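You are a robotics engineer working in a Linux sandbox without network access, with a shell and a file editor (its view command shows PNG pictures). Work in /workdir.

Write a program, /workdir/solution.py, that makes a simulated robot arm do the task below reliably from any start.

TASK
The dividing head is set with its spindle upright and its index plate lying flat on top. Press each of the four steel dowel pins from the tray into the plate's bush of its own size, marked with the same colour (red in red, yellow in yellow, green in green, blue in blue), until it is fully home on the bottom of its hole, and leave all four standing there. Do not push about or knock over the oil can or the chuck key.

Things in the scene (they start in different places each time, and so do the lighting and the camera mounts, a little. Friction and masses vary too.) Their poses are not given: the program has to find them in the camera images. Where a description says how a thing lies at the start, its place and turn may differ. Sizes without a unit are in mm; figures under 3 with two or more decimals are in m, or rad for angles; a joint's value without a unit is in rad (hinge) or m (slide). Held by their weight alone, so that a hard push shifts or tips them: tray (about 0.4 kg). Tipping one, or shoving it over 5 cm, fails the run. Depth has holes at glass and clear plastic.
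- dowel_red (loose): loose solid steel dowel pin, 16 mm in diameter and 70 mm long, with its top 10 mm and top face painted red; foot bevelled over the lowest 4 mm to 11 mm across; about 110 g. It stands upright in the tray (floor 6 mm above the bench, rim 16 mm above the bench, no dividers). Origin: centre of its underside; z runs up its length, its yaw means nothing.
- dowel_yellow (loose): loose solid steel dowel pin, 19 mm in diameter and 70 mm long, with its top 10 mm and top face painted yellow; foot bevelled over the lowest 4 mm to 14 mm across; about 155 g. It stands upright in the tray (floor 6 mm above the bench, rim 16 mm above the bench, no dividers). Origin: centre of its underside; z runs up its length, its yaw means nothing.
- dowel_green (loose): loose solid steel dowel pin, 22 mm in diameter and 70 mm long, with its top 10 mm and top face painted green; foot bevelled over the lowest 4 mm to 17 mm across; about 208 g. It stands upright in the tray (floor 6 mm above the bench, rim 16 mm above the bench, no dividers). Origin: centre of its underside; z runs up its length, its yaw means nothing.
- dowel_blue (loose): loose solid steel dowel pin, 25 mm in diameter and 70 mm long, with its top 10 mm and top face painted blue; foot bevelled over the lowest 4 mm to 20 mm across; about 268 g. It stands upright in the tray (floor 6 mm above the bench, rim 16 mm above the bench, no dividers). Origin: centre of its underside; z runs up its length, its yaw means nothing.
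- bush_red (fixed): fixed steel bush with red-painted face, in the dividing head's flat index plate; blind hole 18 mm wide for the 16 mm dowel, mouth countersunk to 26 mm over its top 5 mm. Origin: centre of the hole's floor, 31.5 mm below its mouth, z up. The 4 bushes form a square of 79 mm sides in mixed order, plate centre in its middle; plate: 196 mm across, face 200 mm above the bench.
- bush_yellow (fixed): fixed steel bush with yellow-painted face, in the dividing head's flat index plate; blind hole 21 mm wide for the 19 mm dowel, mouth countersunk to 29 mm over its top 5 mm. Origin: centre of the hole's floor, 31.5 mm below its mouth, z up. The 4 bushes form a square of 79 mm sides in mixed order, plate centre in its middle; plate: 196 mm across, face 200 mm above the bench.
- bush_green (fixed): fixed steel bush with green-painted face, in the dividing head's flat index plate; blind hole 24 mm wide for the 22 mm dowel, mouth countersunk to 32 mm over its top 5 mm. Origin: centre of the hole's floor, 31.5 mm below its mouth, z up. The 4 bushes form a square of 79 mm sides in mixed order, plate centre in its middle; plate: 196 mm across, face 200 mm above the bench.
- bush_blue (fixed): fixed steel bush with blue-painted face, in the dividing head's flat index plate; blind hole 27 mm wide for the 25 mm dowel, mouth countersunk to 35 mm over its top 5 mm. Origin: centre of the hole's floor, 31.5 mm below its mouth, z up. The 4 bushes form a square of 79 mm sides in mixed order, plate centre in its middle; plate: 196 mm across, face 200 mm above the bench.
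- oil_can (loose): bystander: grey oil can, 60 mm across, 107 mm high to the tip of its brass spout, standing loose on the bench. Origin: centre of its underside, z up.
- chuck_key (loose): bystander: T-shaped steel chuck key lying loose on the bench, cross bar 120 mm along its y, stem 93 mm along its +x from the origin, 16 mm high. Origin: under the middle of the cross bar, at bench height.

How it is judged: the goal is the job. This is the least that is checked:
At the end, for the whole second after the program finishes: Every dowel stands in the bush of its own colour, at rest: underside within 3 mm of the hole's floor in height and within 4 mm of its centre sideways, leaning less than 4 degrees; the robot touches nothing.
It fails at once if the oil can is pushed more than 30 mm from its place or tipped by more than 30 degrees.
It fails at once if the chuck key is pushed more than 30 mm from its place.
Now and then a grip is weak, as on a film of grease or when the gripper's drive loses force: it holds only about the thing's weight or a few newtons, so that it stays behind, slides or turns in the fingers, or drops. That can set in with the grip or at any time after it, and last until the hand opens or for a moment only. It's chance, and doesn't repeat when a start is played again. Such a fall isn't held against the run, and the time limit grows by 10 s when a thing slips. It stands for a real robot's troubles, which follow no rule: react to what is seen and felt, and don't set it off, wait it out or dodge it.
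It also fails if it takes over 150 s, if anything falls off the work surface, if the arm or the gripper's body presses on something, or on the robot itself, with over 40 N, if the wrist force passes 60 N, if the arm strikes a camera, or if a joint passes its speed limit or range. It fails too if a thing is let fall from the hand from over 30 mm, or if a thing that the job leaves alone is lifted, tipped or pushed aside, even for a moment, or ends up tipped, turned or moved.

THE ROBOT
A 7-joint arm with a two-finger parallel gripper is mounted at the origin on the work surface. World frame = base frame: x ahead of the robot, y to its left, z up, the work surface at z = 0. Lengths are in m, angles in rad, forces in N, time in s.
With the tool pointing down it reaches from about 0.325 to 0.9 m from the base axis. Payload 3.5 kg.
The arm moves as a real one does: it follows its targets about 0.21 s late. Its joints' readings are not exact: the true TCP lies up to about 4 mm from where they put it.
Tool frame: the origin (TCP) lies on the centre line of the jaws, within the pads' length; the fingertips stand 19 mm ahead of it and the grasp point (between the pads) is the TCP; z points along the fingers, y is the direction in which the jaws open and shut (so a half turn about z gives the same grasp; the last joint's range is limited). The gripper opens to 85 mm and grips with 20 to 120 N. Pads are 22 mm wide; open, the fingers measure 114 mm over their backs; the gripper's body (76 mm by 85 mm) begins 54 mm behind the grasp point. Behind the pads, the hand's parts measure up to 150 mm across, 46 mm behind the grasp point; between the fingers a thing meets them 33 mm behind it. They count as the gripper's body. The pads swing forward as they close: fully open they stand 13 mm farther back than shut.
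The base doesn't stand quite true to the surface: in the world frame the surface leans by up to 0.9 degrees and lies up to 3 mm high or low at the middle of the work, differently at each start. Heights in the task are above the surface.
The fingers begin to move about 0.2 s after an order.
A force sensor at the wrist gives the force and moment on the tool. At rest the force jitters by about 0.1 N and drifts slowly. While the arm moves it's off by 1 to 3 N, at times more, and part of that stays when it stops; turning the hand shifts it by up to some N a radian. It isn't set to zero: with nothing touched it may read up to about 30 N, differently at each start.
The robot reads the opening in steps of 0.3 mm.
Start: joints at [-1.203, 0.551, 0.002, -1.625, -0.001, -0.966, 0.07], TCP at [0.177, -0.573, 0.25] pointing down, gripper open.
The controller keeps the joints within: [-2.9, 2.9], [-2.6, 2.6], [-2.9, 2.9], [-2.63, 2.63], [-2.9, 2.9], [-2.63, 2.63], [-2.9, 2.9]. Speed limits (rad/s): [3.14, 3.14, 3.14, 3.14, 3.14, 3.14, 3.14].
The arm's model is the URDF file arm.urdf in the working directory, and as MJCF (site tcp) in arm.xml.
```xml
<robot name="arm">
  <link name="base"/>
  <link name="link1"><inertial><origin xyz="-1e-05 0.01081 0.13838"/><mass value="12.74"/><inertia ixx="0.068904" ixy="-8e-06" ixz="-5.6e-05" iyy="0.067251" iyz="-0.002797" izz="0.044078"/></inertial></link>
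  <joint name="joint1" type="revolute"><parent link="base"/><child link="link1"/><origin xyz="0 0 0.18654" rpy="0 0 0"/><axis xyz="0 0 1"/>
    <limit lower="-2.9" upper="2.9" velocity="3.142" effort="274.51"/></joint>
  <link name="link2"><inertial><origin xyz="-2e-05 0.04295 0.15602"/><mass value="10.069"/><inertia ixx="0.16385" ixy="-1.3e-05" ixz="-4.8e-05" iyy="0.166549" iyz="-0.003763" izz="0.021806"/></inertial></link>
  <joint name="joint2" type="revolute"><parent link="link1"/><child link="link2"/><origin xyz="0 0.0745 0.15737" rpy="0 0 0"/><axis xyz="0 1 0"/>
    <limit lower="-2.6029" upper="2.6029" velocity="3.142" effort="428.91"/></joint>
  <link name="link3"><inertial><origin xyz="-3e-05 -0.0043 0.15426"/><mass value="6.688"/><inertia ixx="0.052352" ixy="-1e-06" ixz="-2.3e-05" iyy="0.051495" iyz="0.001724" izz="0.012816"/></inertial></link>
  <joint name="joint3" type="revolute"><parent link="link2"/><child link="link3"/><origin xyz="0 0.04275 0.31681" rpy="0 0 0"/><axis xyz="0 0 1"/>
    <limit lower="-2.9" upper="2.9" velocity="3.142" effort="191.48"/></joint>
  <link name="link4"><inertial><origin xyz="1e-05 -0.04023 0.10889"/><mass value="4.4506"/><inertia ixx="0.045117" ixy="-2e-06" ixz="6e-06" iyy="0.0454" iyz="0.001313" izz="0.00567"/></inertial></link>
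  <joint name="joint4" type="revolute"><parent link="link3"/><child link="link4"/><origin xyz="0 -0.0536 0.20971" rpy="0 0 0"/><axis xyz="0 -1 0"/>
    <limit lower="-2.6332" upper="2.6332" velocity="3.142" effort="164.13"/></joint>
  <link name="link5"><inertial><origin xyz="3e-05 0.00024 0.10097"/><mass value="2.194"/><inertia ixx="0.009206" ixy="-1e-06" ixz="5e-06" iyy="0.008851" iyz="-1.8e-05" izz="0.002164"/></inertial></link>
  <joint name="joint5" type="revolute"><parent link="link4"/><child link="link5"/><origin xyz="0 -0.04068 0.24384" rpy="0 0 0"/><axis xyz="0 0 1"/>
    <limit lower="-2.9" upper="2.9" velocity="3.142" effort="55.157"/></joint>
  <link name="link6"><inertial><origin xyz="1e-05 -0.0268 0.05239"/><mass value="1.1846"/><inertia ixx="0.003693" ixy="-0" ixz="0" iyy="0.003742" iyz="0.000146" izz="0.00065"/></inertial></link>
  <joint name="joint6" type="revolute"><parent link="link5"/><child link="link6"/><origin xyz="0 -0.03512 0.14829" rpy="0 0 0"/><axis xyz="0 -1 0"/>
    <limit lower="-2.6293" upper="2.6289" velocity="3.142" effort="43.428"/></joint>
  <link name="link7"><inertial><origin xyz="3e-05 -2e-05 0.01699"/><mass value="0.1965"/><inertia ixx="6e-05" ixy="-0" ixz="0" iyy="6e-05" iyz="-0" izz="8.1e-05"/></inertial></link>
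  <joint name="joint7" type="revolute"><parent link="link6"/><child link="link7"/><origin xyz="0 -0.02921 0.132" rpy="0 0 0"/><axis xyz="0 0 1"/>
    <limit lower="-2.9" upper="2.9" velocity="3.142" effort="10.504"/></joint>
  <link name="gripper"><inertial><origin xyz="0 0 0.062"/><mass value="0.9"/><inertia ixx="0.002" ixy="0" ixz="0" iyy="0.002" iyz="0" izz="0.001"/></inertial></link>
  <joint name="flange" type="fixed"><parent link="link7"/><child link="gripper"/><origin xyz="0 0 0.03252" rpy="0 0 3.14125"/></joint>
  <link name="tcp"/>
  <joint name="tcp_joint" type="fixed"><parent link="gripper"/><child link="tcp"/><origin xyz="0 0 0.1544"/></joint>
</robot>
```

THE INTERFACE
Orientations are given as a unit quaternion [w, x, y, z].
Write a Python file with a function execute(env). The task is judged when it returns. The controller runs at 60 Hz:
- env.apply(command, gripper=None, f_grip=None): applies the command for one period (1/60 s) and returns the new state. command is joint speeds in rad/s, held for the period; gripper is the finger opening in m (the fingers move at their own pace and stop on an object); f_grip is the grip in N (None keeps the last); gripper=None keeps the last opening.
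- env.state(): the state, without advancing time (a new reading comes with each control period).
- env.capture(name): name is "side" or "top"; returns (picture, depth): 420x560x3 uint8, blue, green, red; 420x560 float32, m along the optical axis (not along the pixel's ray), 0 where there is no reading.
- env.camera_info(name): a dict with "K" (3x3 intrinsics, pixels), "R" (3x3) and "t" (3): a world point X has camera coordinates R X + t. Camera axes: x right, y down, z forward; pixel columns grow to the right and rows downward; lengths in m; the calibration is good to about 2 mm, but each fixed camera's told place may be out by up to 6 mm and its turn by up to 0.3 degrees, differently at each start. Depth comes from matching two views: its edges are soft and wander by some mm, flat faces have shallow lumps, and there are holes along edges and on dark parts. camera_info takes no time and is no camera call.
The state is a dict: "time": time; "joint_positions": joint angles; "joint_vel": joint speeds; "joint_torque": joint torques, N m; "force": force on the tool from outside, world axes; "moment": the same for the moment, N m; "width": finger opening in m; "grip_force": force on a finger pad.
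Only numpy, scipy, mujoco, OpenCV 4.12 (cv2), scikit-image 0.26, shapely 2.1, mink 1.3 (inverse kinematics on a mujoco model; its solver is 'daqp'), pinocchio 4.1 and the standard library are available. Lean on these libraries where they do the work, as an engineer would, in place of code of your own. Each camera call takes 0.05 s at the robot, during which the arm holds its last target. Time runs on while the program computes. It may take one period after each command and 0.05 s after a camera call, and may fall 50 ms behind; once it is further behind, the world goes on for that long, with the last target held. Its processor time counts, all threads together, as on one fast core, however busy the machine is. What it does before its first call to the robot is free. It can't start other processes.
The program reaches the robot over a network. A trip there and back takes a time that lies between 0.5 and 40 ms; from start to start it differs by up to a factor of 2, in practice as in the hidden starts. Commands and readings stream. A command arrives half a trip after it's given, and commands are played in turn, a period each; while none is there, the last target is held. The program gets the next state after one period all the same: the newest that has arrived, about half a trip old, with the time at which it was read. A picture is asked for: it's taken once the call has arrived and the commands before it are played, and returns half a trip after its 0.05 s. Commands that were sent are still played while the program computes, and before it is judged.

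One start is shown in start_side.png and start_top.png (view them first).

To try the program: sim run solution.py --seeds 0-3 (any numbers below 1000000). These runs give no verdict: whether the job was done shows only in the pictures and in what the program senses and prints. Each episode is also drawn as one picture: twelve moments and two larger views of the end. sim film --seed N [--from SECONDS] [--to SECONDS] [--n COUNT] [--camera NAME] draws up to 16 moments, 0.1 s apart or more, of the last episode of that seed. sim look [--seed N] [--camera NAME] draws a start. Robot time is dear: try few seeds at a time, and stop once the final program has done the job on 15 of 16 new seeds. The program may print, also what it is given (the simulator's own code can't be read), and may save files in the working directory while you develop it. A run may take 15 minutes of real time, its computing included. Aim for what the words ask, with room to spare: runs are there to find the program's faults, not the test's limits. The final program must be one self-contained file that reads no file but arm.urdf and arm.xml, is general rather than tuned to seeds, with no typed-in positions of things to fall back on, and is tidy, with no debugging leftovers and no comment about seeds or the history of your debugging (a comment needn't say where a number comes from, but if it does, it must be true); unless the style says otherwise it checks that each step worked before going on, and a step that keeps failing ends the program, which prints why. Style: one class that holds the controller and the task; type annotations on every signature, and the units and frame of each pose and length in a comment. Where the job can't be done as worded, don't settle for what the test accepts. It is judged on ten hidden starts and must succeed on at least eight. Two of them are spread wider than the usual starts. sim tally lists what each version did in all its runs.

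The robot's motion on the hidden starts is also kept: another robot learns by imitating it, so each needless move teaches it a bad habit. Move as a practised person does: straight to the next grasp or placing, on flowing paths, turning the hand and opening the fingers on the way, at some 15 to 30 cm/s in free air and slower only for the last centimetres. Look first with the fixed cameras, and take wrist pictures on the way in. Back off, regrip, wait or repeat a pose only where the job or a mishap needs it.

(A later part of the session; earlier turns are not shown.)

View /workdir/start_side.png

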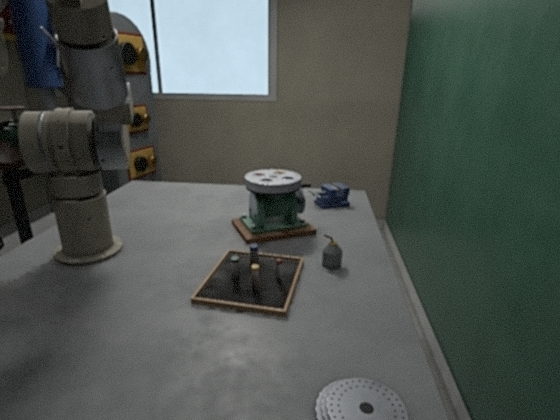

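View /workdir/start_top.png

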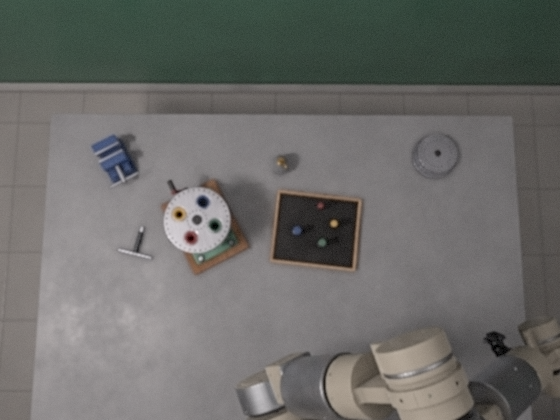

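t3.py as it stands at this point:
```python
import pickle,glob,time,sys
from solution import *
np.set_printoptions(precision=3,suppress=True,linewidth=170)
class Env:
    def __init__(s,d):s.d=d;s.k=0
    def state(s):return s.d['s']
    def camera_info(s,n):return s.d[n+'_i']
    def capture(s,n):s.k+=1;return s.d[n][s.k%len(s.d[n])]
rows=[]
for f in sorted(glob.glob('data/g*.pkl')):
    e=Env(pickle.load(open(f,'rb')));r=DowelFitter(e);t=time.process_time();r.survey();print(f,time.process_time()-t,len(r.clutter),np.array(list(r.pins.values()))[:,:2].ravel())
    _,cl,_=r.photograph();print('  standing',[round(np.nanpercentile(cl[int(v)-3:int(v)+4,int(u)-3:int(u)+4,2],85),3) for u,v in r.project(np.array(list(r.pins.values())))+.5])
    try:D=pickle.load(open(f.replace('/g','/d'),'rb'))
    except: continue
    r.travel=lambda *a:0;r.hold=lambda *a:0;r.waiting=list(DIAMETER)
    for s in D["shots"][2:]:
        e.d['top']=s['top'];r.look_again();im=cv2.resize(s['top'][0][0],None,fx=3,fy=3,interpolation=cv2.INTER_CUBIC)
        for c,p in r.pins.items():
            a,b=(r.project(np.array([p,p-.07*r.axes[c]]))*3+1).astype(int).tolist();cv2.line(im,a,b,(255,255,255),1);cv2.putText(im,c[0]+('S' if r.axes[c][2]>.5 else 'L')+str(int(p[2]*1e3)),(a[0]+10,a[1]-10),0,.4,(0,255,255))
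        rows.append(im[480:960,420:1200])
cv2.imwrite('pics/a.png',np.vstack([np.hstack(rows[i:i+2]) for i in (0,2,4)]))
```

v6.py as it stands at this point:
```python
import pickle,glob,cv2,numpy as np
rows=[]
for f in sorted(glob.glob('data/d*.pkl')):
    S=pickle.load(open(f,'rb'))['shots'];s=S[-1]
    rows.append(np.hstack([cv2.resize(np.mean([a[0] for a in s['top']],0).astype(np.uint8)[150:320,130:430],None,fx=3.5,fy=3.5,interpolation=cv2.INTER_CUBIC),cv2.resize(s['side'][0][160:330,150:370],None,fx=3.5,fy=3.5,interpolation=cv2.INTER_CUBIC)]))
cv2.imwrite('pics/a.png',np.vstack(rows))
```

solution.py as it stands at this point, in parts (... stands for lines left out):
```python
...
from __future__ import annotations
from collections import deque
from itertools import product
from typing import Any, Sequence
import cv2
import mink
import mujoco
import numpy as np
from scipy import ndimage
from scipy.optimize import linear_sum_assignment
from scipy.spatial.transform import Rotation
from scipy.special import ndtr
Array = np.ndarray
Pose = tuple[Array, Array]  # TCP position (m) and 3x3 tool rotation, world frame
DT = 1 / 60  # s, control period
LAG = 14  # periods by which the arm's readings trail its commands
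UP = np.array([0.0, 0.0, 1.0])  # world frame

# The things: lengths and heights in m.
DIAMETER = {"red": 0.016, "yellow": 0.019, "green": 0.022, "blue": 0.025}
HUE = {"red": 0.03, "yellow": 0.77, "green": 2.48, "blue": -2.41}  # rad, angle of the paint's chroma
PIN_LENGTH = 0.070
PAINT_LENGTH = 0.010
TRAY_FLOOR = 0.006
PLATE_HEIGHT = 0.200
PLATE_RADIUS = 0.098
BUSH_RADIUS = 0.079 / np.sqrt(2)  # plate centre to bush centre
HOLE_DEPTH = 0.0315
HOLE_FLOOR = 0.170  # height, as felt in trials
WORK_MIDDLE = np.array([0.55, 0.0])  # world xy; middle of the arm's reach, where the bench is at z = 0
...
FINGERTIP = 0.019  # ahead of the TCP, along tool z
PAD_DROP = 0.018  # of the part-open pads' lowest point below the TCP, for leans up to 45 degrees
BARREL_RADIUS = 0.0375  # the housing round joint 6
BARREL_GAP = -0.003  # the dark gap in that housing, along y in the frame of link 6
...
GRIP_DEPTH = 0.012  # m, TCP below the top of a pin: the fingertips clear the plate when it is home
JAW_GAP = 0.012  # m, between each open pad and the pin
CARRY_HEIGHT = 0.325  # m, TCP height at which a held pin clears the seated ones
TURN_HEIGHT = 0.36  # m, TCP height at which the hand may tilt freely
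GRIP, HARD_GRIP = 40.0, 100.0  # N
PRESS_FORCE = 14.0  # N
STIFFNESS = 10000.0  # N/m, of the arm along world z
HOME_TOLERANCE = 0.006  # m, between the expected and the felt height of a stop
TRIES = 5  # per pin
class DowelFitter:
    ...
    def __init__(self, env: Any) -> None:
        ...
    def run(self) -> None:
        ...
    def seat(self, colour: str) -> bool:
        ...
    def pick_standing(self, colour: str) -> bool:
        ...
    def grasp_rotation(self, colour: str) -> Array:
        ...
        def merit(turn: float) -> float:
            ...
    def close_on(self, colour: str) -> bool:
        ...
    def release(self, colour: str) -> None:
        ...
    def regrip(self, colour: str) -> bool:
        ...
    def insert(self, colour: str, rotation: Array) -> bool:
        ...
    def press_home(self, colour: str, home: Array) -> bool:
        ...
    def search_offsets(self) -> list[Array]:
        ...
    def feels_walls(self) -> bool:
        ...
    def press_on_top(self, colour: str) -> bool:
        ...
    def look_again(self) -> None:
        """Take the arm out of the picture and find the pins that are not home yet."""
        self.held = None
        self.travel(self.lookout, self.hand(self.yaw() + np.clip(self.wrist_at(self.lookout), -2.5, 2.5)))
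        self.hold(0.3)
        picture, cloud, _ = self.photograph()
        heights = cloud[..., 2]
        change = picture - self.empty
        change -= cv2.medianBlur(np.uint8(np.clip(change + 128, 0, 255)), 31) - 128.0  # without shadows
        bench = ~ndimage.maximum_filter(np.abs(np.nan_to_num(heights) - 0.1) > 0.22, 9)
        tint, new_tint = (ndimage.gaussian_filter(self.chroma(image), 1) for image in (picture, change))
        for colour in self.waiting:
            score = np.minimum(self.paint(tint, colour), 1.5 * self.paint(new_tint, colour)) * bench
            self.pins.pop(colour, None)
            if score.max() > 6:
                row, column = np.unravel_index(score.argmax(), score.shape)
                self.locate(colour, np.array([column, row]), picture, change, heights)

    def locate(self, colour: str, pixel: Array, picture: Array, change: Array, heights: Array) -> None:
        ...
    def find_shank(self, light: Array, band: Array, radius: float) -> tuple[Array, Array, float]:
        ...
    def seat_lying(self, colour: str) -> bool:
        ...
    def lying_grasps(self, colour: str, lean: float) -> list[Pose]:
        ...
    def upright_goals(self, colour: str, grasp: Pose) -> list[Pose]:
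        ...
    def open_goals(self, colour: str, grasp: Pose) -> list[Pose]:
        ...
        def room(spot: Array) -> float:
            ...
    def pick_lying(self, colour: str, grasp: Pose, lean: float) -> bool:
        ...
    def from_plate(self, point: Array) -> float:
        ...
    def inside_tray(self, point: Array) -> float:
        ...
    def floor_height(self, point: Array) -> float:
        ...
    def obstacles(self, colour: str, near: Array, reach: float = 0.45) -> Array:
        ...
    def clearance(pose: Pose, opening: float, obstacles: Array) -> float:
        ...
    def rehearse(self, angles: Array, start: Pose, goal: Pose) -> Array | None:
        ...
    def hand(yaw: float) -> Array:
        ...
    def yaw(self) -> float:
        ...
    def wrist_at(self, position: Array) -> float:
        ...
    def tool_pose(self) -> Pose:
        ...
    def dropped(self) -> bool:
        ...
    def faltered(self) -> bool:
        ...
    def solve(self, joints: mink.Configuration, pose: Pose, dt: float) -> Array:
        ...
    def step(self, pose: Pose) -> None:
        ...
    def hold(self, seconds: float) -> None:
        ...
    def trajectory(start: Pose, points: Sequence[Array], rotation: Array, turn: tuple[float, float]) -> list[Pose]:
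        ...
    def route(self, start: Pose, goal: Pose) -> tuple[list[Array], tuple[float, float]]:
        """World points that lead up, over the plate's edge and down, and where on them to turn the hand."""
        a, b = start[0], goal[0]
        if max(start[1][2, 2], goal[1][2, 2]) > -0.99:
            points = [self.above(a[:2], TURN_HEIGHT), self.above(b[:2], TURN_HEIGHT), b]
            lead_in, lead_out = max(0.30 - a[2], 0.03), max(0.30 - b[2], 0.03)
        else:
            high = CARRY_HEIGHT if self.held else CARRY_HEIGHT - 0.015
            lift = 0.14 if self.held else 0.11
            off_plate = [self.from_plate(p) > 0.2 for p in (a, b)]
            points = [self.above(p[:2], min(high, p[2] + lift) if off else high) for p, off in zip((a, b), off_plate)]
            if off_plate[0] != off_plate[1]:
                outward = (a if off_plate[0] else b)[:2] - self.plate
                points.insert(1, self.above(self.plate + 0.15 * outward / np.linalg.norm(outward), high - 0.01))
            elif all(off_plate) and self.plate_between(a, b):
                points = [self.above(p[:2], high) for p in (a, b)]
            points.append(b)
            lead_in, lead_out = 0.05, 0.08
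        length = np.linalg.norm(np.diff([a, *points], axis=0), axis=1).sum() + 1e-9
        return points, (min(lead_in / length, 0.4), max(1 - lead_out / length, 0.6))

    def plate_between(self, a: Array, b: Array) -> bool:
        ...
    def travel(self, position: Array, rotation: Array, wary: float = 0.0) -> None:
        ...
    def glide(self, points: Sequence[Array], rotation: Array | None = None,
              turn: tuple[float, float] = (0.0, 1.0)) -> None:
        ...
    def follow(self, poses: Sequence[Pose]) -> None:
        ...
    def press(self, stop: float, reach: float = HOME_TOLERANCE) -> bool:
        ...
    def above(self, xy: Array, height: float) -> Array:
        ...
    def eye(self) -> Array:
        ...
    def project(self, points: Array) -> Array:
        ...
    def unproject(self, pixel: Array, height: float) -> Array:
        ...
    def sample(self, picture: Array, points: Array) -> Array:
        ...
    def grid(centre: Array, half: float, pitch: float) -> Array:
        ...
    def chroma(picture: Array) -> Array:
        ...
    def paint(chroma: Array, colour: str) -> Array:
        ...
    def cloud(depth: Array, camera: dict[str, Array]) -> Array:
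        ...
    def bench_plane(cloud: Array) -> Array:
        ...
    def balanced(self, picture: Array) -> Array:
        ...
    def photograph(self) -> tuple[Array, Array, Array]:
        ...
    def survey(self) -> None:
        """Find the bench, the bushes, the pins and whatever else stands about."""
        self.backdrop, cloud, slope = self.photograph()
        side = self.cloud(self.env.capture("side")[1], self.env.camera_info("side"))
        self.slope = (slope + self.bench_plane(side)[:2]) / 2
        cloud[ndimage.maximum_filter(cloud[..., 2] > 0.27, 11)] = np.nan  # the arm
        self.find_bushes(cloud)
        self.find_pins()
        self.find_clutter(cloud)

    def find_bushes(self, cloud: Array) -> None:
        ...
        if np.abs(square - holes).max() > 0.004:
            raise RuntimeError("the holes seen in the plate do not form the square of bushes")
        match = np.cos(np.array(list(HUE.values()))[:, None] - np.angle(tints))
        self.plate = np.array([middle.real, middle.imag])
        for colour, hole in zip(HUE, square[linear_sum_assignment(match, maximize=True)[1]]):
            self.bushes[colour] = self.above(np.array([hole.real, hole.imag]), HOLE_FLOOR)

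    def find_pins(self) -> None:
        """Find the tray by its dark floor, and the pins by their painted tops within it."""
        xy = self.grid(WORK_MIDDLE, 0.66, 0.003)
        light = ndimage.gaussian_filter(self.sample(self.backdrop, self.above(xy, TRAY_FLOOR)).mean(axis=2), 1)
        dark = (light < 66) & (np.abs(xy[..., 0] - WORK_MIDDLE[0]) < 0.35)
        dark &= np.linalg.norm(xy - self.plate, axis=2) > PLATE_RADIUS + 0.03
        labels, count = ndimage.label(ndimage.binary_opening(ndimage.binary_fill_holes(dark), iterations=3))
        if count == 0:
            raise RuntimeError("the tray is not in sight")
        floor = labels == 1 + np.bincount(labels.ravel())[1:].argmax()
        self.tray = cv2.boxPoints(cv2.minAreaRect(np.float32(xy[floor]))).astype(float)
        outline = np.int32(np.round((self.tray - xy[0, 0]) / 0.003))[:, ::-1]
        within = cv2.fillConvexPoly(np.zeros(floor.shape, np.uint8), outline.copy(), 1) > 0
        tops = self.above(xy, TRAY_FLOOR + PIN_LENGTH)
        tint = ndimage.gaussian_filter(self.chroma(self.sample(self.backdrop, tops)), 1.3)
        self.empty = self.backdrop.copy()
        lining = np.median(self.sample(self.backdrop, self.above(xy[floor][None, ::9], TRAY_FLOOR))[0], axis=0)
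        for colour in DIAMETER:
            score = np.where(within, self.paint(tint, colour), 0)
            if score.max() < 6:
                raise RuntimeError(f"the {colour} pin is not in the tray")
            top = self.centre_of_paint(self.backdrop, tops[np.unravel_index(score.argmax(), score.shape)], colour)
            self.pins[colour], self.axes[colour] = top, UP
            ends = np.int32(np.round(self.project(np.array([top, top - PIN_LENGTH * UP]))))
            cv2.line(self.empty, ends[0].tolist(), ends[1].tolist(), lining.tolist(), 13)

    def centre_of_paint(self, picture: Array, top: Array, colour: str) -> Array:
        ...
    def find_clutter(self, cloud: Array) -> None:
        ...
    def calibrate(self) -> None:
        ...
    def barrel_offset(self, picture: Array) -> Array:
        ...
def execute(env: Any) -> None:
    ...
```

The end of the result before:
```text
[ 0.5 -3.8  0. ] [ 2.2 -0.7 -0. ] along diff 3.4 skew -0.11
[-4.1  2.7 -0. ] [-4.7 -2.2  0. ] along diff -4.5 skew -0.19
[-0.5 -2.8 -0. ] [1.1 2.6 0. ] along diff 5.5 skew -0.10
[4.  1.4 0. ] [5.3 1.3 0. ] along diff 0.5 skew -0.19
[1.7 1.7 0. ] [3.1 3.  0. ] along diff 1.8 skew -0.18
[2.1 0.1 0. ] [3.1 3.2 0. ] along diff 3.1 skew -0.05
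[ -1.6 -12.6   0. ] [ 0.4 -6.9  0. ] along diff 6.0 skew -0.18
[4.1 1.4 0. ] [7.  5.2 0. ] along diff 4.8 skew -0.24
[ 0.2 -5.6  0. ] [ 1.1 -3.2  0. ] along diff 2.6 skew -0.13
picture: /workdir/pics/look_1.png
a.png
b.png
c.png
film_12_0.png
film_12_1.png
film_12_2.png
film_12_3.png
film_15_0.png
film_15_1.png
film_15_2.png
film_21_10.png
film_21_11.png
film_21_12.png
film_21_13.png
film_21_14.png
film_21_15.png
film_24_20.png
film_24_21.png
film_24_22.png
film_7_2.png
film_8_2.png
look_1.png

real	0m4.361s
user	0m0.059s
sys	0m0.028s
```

```bash
cd /workdir; mkdir -p looks; for s in $(seq 100 147); do p=$(sim look --seed $s --camera top | awk '{print $2}'); mv $p looks/$s.png; done
cat > t6.py <<'E'
import pickle,glob
from solution import *
d=pickle.load(open('data/g62656.pkl','rb'))
class E:
    state=lambda s:d['s']
    camera_info=lambda s,n:d['top_i']
ims=[]
for f in sorted(glob.glob('looks/*.png')):
    im=cv2.imread(f);assert im.shape==(420,560,3),im.shape
    r=DowelFitter(E());r.backdrop=r.balanced(im);r.plate=np.array([5.,5])
    try:
        r.find_pins()
        fl=r.sample(r.backdrop,r.above(r.grid(r.tray.mean(0),.09,.003),0)).mean(2)
        t=ndimage.gaussian_filter(r.chroma(r.backdrop),1.3);px=np.int32(r.project(np.array(list(r.pins.values())))+.5)
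        P=np.array(list(r.pins.values()))
        print(f[6:9],np.sort(np.linalg.norm(np.diff(r.tray[:3],axis=0),axis=1)).round(3),'floor',np.percentile(fl,[50,85]).round(),[round(r.paint(t[v,u],c)) for c,(u,v) in zip(r.pins,px)],'rim %.3f'%min(r.inside_tray(p) for p in P),'gap %.3f'%min(np.linalg.norm(a-b) for i,a in enumerate(P) for b in P[:i]))
        for c,(u,v) in zip(r.pins,px):cv2.putText(im,c[0],(u+4,v-4),0,.4,(255,255,255))
    except RuntimeError as e:print(f,e)
    ims.append(cv2.resize(im[120:350,100:450],None,fx=.7,fy=.7,interpolation=cv2.INTER_AREA))
cv2.imwrite('pics/a.png',np.vstack([np.hstack(ims[i:i+8]) for i in range(0,48,8)]))
E
python t6.py
```

View /workdir/pics/a.png

```text
100 [0.221 0.261] floor [50. 59.] [35, 49, 21, 37] rim 0.071 gap 0.050
101 [0.22  0.263] floor [51. 70.] [37, 55, 17, 30] rim 0.036 gap 0.059
102 [0.175 0.197] floor [66. 79.] [28, 42, 14, 38] rim -0.010 gap 0.054
103 [0.232 0.262] floor [31. 44.] [37, 39, 15, 35] rim 0.048 gap 0.066
104 [0.218 0.259] floor [54. 60.] [46, 56, 21, 37] rim 0.034 gap 0.053
105 [0.224 0.263] floor [40. 47.] [39, 60, 15, 38] rim 0.035 gap 0.083
106 [0.22  0.261] floor [36. 41.] [41, 54, 15, 33] rim 0.038 gap 0.069
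107 [0.219 0.26 ] floor [49. 57.] [45, 57, 19, 31] rim 0.044 gap 0.052
108 [0.222 0.261] floor [44. 51.] [44, 57, 17, 43] rim 0.045 gap 0.086
109 [0.219 0.263] floor [37. 51.] [37, 53, 17, 38] rim 0.041 gap 0.051
110 [0.219 0.26 ] floor [53. 61.] [42, 53, 16, 37] rim 0.039 gap 0.051
111 [0.216 0.259] floor [40. 52.] [31, 46, 15, 30] rim 0.041 gap 0.055
112 [0.221 0.262] floor [43. 49.] [36, 60, 14, 45] rim 0.037 gap 0.054
113 [0.221 0.259] floor [50. 58.] [35, 54, 15, 41] rim 0.041 gap 0.053
114 [0.226 0.274] floor [38. 47.] [36, 49, 14, 46] rim 0.042 gap 0.052
115 [0.224 0.263] floor [50. 57.] [41, 58, 16, 36] rim 0.038 gap 0.066
116 [0.22  0.261] floor [57. 64.] [27, 40, 12, 31] rim 0.052 gap 0.052
117 [0.221 0.261] floor [57. 65.] [42, 58, 19, 37] rim 0.041 gap 0.053
118 [0.223 0.263] floor [45. 51.] [42, 59, 12, 34] rim 0.038 gap 0.056
119 [0.222 0.268] floor [44. 52.] [40, 45, 13, 32] rim 0.048 gap 0.057
120 [0.219 0.259] floor [35. 43.] [31, 49, 15, 37] rim 0.042 gap 0.055
121 [0.219 0.258] floor [49. 55.] [33, 49, 15, 41] rim 0.062 gap 0.065
122 [0.216 0.255] floor [52. 58.] [40, 52, 15, 39] rim 0.035 gap 0.072
123 [0.218 0.261] floor [47. 56.] [43, 57, 18, 34] rim 0.050 gap 0.060
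124 [0.218 0.259] floor [60. 68.] [35, 58, 16, 40] rim 0.042 gap 0.065
125 [0.219 0.262] floor [52. 57.] [40, 42, 11, 37] rim 0.040 gap 0.060
126 [0.22  0.258] floor [50. 57.] [43, 56, 17, 37] rim 0.041 gap 0.069
127 [0.217 0.258] floor [46. 56.] [39, 46, 14, 37] rim 0.036 gap 0.054
128 [0.22  0.265] floor [42. 58.] [33, 48, 13, 42] rim 0.047 gap 0.054
129 [0.219 0.26 ] floor [44. 53.] [31, 59, 18, 32] rim 0.051 gap 0.053
130 [0.218 0.264] floor [42. 49.] [35, 55, 17, 35] rim 0.045 gap 0.081
131 [0.221 0.259] floor [55. 63.] [43, 57, 15, 41] rim 0.040 gap 0.055
132 [0.22  0.261] floor [37. 44.] [43, 51, 18, 45] rim 0.040 gap 0.056
133 [0.218 0.261] floor [43. 52.] [41, 46, 19, 44] rim 0.046 gap 0.049
134 [0.218 0.26 ] floor [53. 63.] [31, 52, 16, 34] rim 0.033 gap 0.061
135 [0.218 0.261] floor [48. 55.] [33, 49, 15, 41] rim 0.039 gap 0.070
136 [0.23  0.263] floor [44. 56.] [31, 40, 15, 41] rim 0.040 gap 0.056
137 [0.216 0.257] floor [59. 74.] [38, 48, 16, 44] rim 0.036 gap 0.082
138 [0.221 0.258] floor [52. 58.] [30, 51, 16, 33] rim 0.054 gap 0.055
139 [0.218 0.257] floor [49. 60.] [30, 47, 17, 34] rim 0.050 gap 0.049
140 [0.22  0.261] floor [47. 55.] [37, 52, 17, 52] rim 0.042 gap 0.072
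141 [0.224 0.275] floor [40. 47.] [42, 54, 19, 41] rim 0.051 gap 0.051
142 [0.221 0.263] floor [53. 58.] [39, 57, 16, 44] rim 0.035 gap 0.063
143 [0.22  0.259] floor [60. 70.] [37, 45, 10, 34] rim 0.045 gap 0.056
144 [0.223 0.266] floor [40. 48.] [28, 36, 10, 25] rim 0.045 gap 0.066
145 [0.227 0.269] floor [35. 55.] [31, 62, 14, 38] rim 0.048 gap 0.067
146 [0.222 0.264] floor [49. 55.] [41, 52, 14, 34] rim 0.039 gap 0.076
147 [0.216 0.258] floor [52. 62.] [35, 62, 17, 40] rim 0.041 gap 0.101
```

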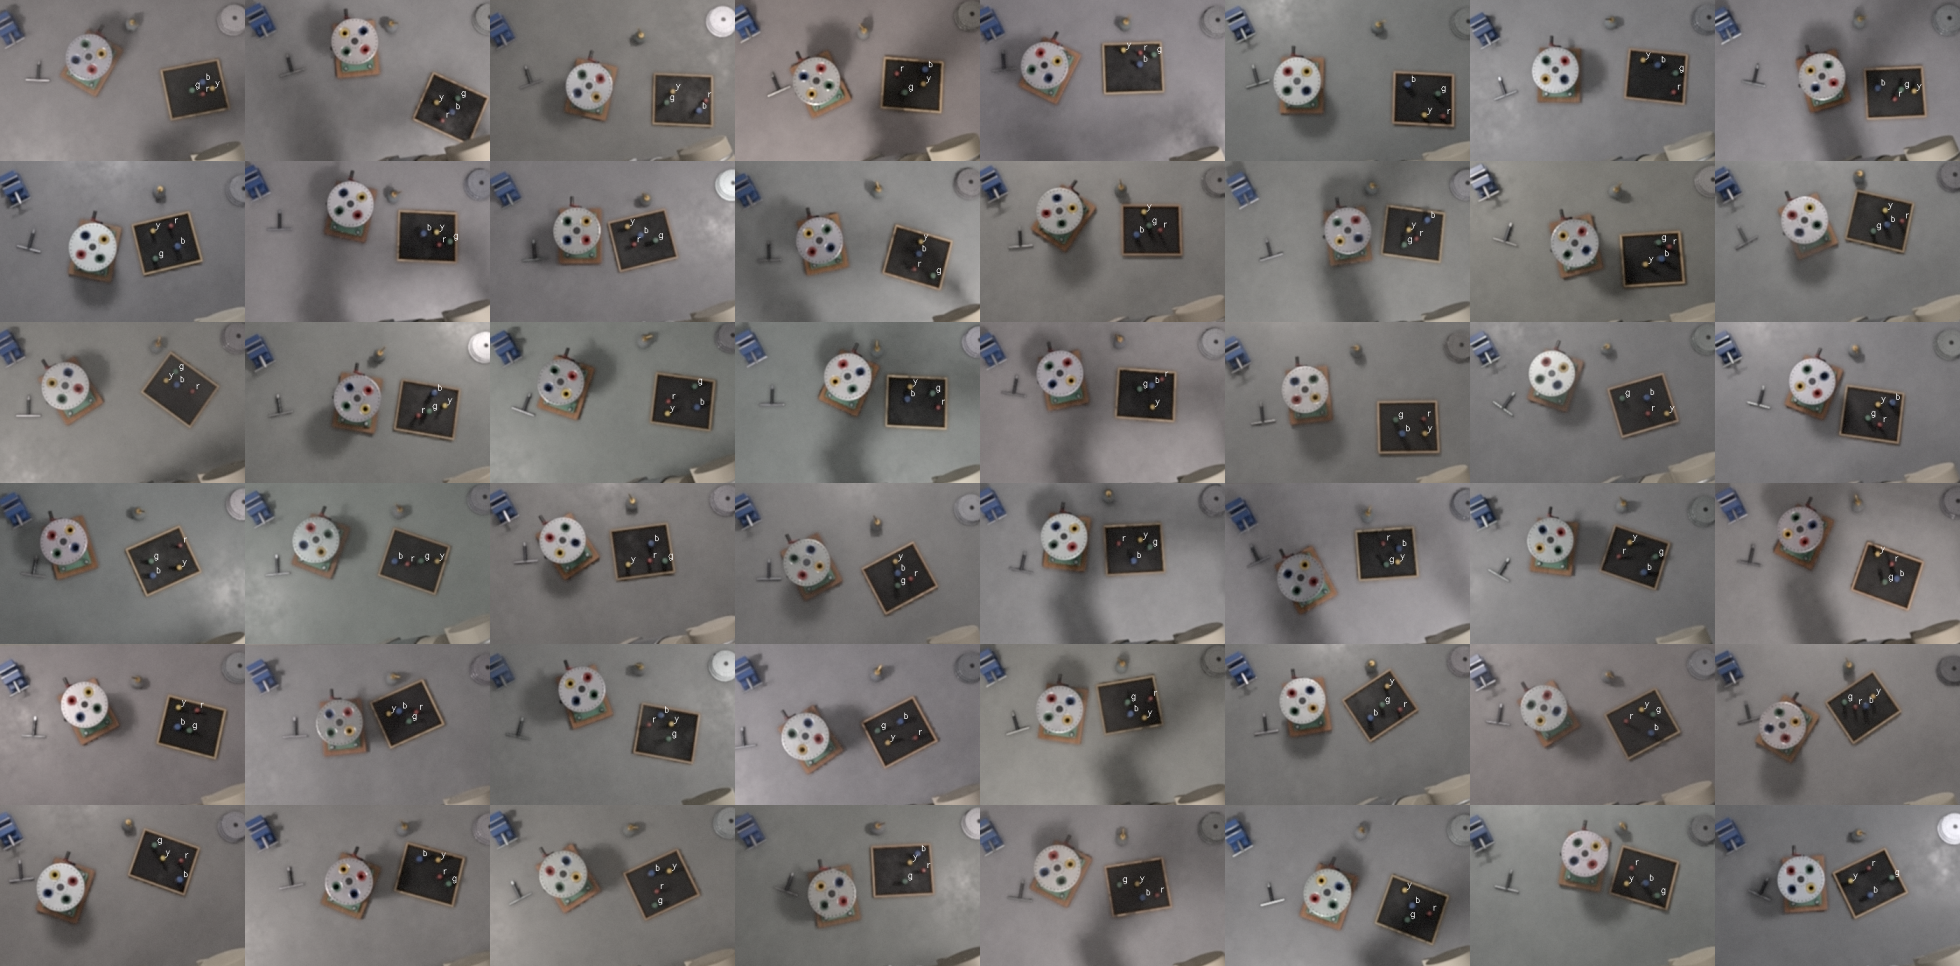

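```bash
cd /workdir; python - <<'E'
s=open('solution.py').read()
def rep(a,b):
    global s
    assert s.count(a)==1,a
    s=s.replace(a,b)
i=s.index("    def find_pins(");j=s.index("        for colour in DIAMETER:\n            score = np.where")
s=s[:i]+'''    def find_tray(self) -> None:
        """Find the tray's floor: the most nearly rectangular large dark patch, at any level of darkness."""
        pitch = 0.003
        xy = self.grid(WORK_MIDDLE, 0.66, pitch)[90:-90]
        light = ndimage.gaussian_filter(self.sample(self.backdrop, self.above(xy, TRAY_FLOOR)).mean(axis=2), 1)
        best = 0.85
        for level in range(45, 110, 5):
            dark = cv2.morphologyEx(np.uint8(light < level), cv2.MORPH_OPEN, np.ones((5, 5), np.uint8))
            for contour in cv2.findContours(dark, cv2.RETR_EXTERNAL, cv2.CHAIN_APPROX_SIMPLE)[0]:
                area, box = cv2.contourArea(contour), cv2.minAreaRect(contour)
                if 0.03 < area * pitch ** 2 < 0.1 and min(box[1]) * pitch > 0.15 and area / np.prod(box[1]) > best:
                    best = area / np.prod(box[1])
                    self.tray = xy[0, 0] + pitch * cv2.boxPoints(box)[:, ::-1]
        if not len(self.tray):
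            raise RuntimeError("the tray is not in sight")

    def find_pins(self) -> None:
        """Find the pins in the tray by their painted tops."""
        u, v = (share[..., None] for share in np.meshgrid(*[np.linspace(0.04, 0.96, 80)] * 2))
        xy = self.tray[0] + u * (self.tray[1] - self.tray[0]) + v * (self.tray[3] - self.tray[0])
        tops = self.above(xy, TRAY_FLOOR + PIN_LENGTH)
        tint = ndimage.gaussian_filter(self.chroma(self.sample(self.backdrop, tops)), 1.3)
        lining = np.median(self.sample(self.backdrop, self.above(xy, TRAY_FLOOR)), axis=(0, 1))
        self.empty = self.backdrop.copy()
'''+s[j:]
rep("score = np.where(within, self.paint(tint, colour), 0)\n            if score.max() < 6:","score = self.paint(tint, colour)\n            if score.max() < FAINTEST[colour]:")
rep("if score.max() > 6:","if score.max() > FAINTEST[colour]:")
rep("PIN_LENGTH = 0.070\n",'FAINTEST = {"red": 6.0, "yellow": 8.0, "green": 3.5, "blue": 6.0}  # grey levels of chroma that count as paint\nPIN_LENGTH = 0.070\n')
rep("        self.find_pins()\n","        self.find_tray()\n        self.find_pins()\n")
rep("self.from_plate(p) > 0.2 for","self.from_plate(p) > 0.22 for")
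open('solution.py','w').write(s)
s=open('t6.py').read()
s=s.replace("        r.find_pins()\n",'''        r.find_tray();r.find_pins()
        xy=r.grid(np.array([.55,.2]),.3,.003);L=r.sample(r.backdrop,r.above(xy,.2)).min(2);k=np.linalg.norm(r.grid(np.zeros(2),.111,.003),axis=2);A=((k<.094)&(k>.08))*1.;B=((k>.1)&(k<.11))*1.
        sc=cv2.filter2D(L,-1,A/A.sum()-B/B.sum());c0=xy[np.unravel_index(sc.argmax(),sc.shape)]+np.random.uniform(-.006,.006,2)
        g=r.grid(c0,.1,.003);r.find_bushes(r.above(g,.2))
        for c,b in r.bushes.items():u,v=np.int32(r.project(b+.03*UP));cv2.putText(im,c[0].upper(),(u+6,v-4),0,.45,(0,0,0),1)
''').replace("im[120:350,100:450],None,fx=.7,fy=.7","im[130:320,130:420],None,fx=1.1,fy=1.1").replace("i+8]) for i in range(0,48,8)","i+6]) for i in range(0,48,6)")
open('t6.py','w').write(s)
E
python t6.py | cut -c1-90 | awk 'NR%1==0' | sort -k2 | sed -n '1,4p;44,50p'; python t6.py | grep -v floor;  python t3.py | grep data
```

View /workdir/pics/a.png

```text
130 [0.213 0.258] floor [42. 49.] [35, 55, 17, 35] rim 0.043 gap 0.081
133 [0.216 0.257] floor [43. 52.] [41, 46, 19, 44] rim 0.043 gap 0.049
120 [0.217 0.257] floor [35. 42.] [31, 49, 15, 37] rim 0.041 gap 0.055
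111 [0.217 0.26 ] floor [40. 52.] [31, 46, 15, 30] rim 0.041 gap 0.055
136 [0.228 0.263] floor [44. 56.] [31, 40, 15, 41] rim 0.040 gap 0.056
131 [0.228 0.265] floor [55. 63.] [43, 57, 15, 41] rim 0.044 gap 0.055
108 [0.228 0.267] floor [44. 51.] [44, 57, 17, 43] rim 0.048 gap 0.086
143 [0.229 0.269] floor [60. 70.] [37, 45, 10, 34] rim 0.049 gap 0.056
116 [0.23  0.272] floor [57. 64.] [27, 40, 12, 31] rim 0.056 gap 0.052
data/g41729.pkl 0.3530400979999999 8562 [ 0.524 -0.252  0.531 -0.183  0.472 -0.231  0.489 -0.304]
data/g55308.pkl 0.3558660119999999 8680 [ 0.403 -0.17   0.39  -0.246  0.474 -0.154  0.517 -0.201]
data/g62022.pkl 0.3041799820000004 8654 [ 0.444 -0.234  0.438 -0.295  0.503 -0.31   0.384 -0.241]
data/g62656.pkl 0.3193370999999998 8755 [ 0.592 -0.264  0.546 -0.109  0.54  -0.157  0.596 -0.201]
data/g63395.pkl 0.29116350899999954 8653 [ 0.476 -0.154  0.429 -0.166  0.441 -0.216  0.525 -0.137]
data/g80060.pkl 0.28116582999999995 8466 [ 0.669 -0.2    0.641 -0.267  0.594 -0.255  0.59  -0.158]
```

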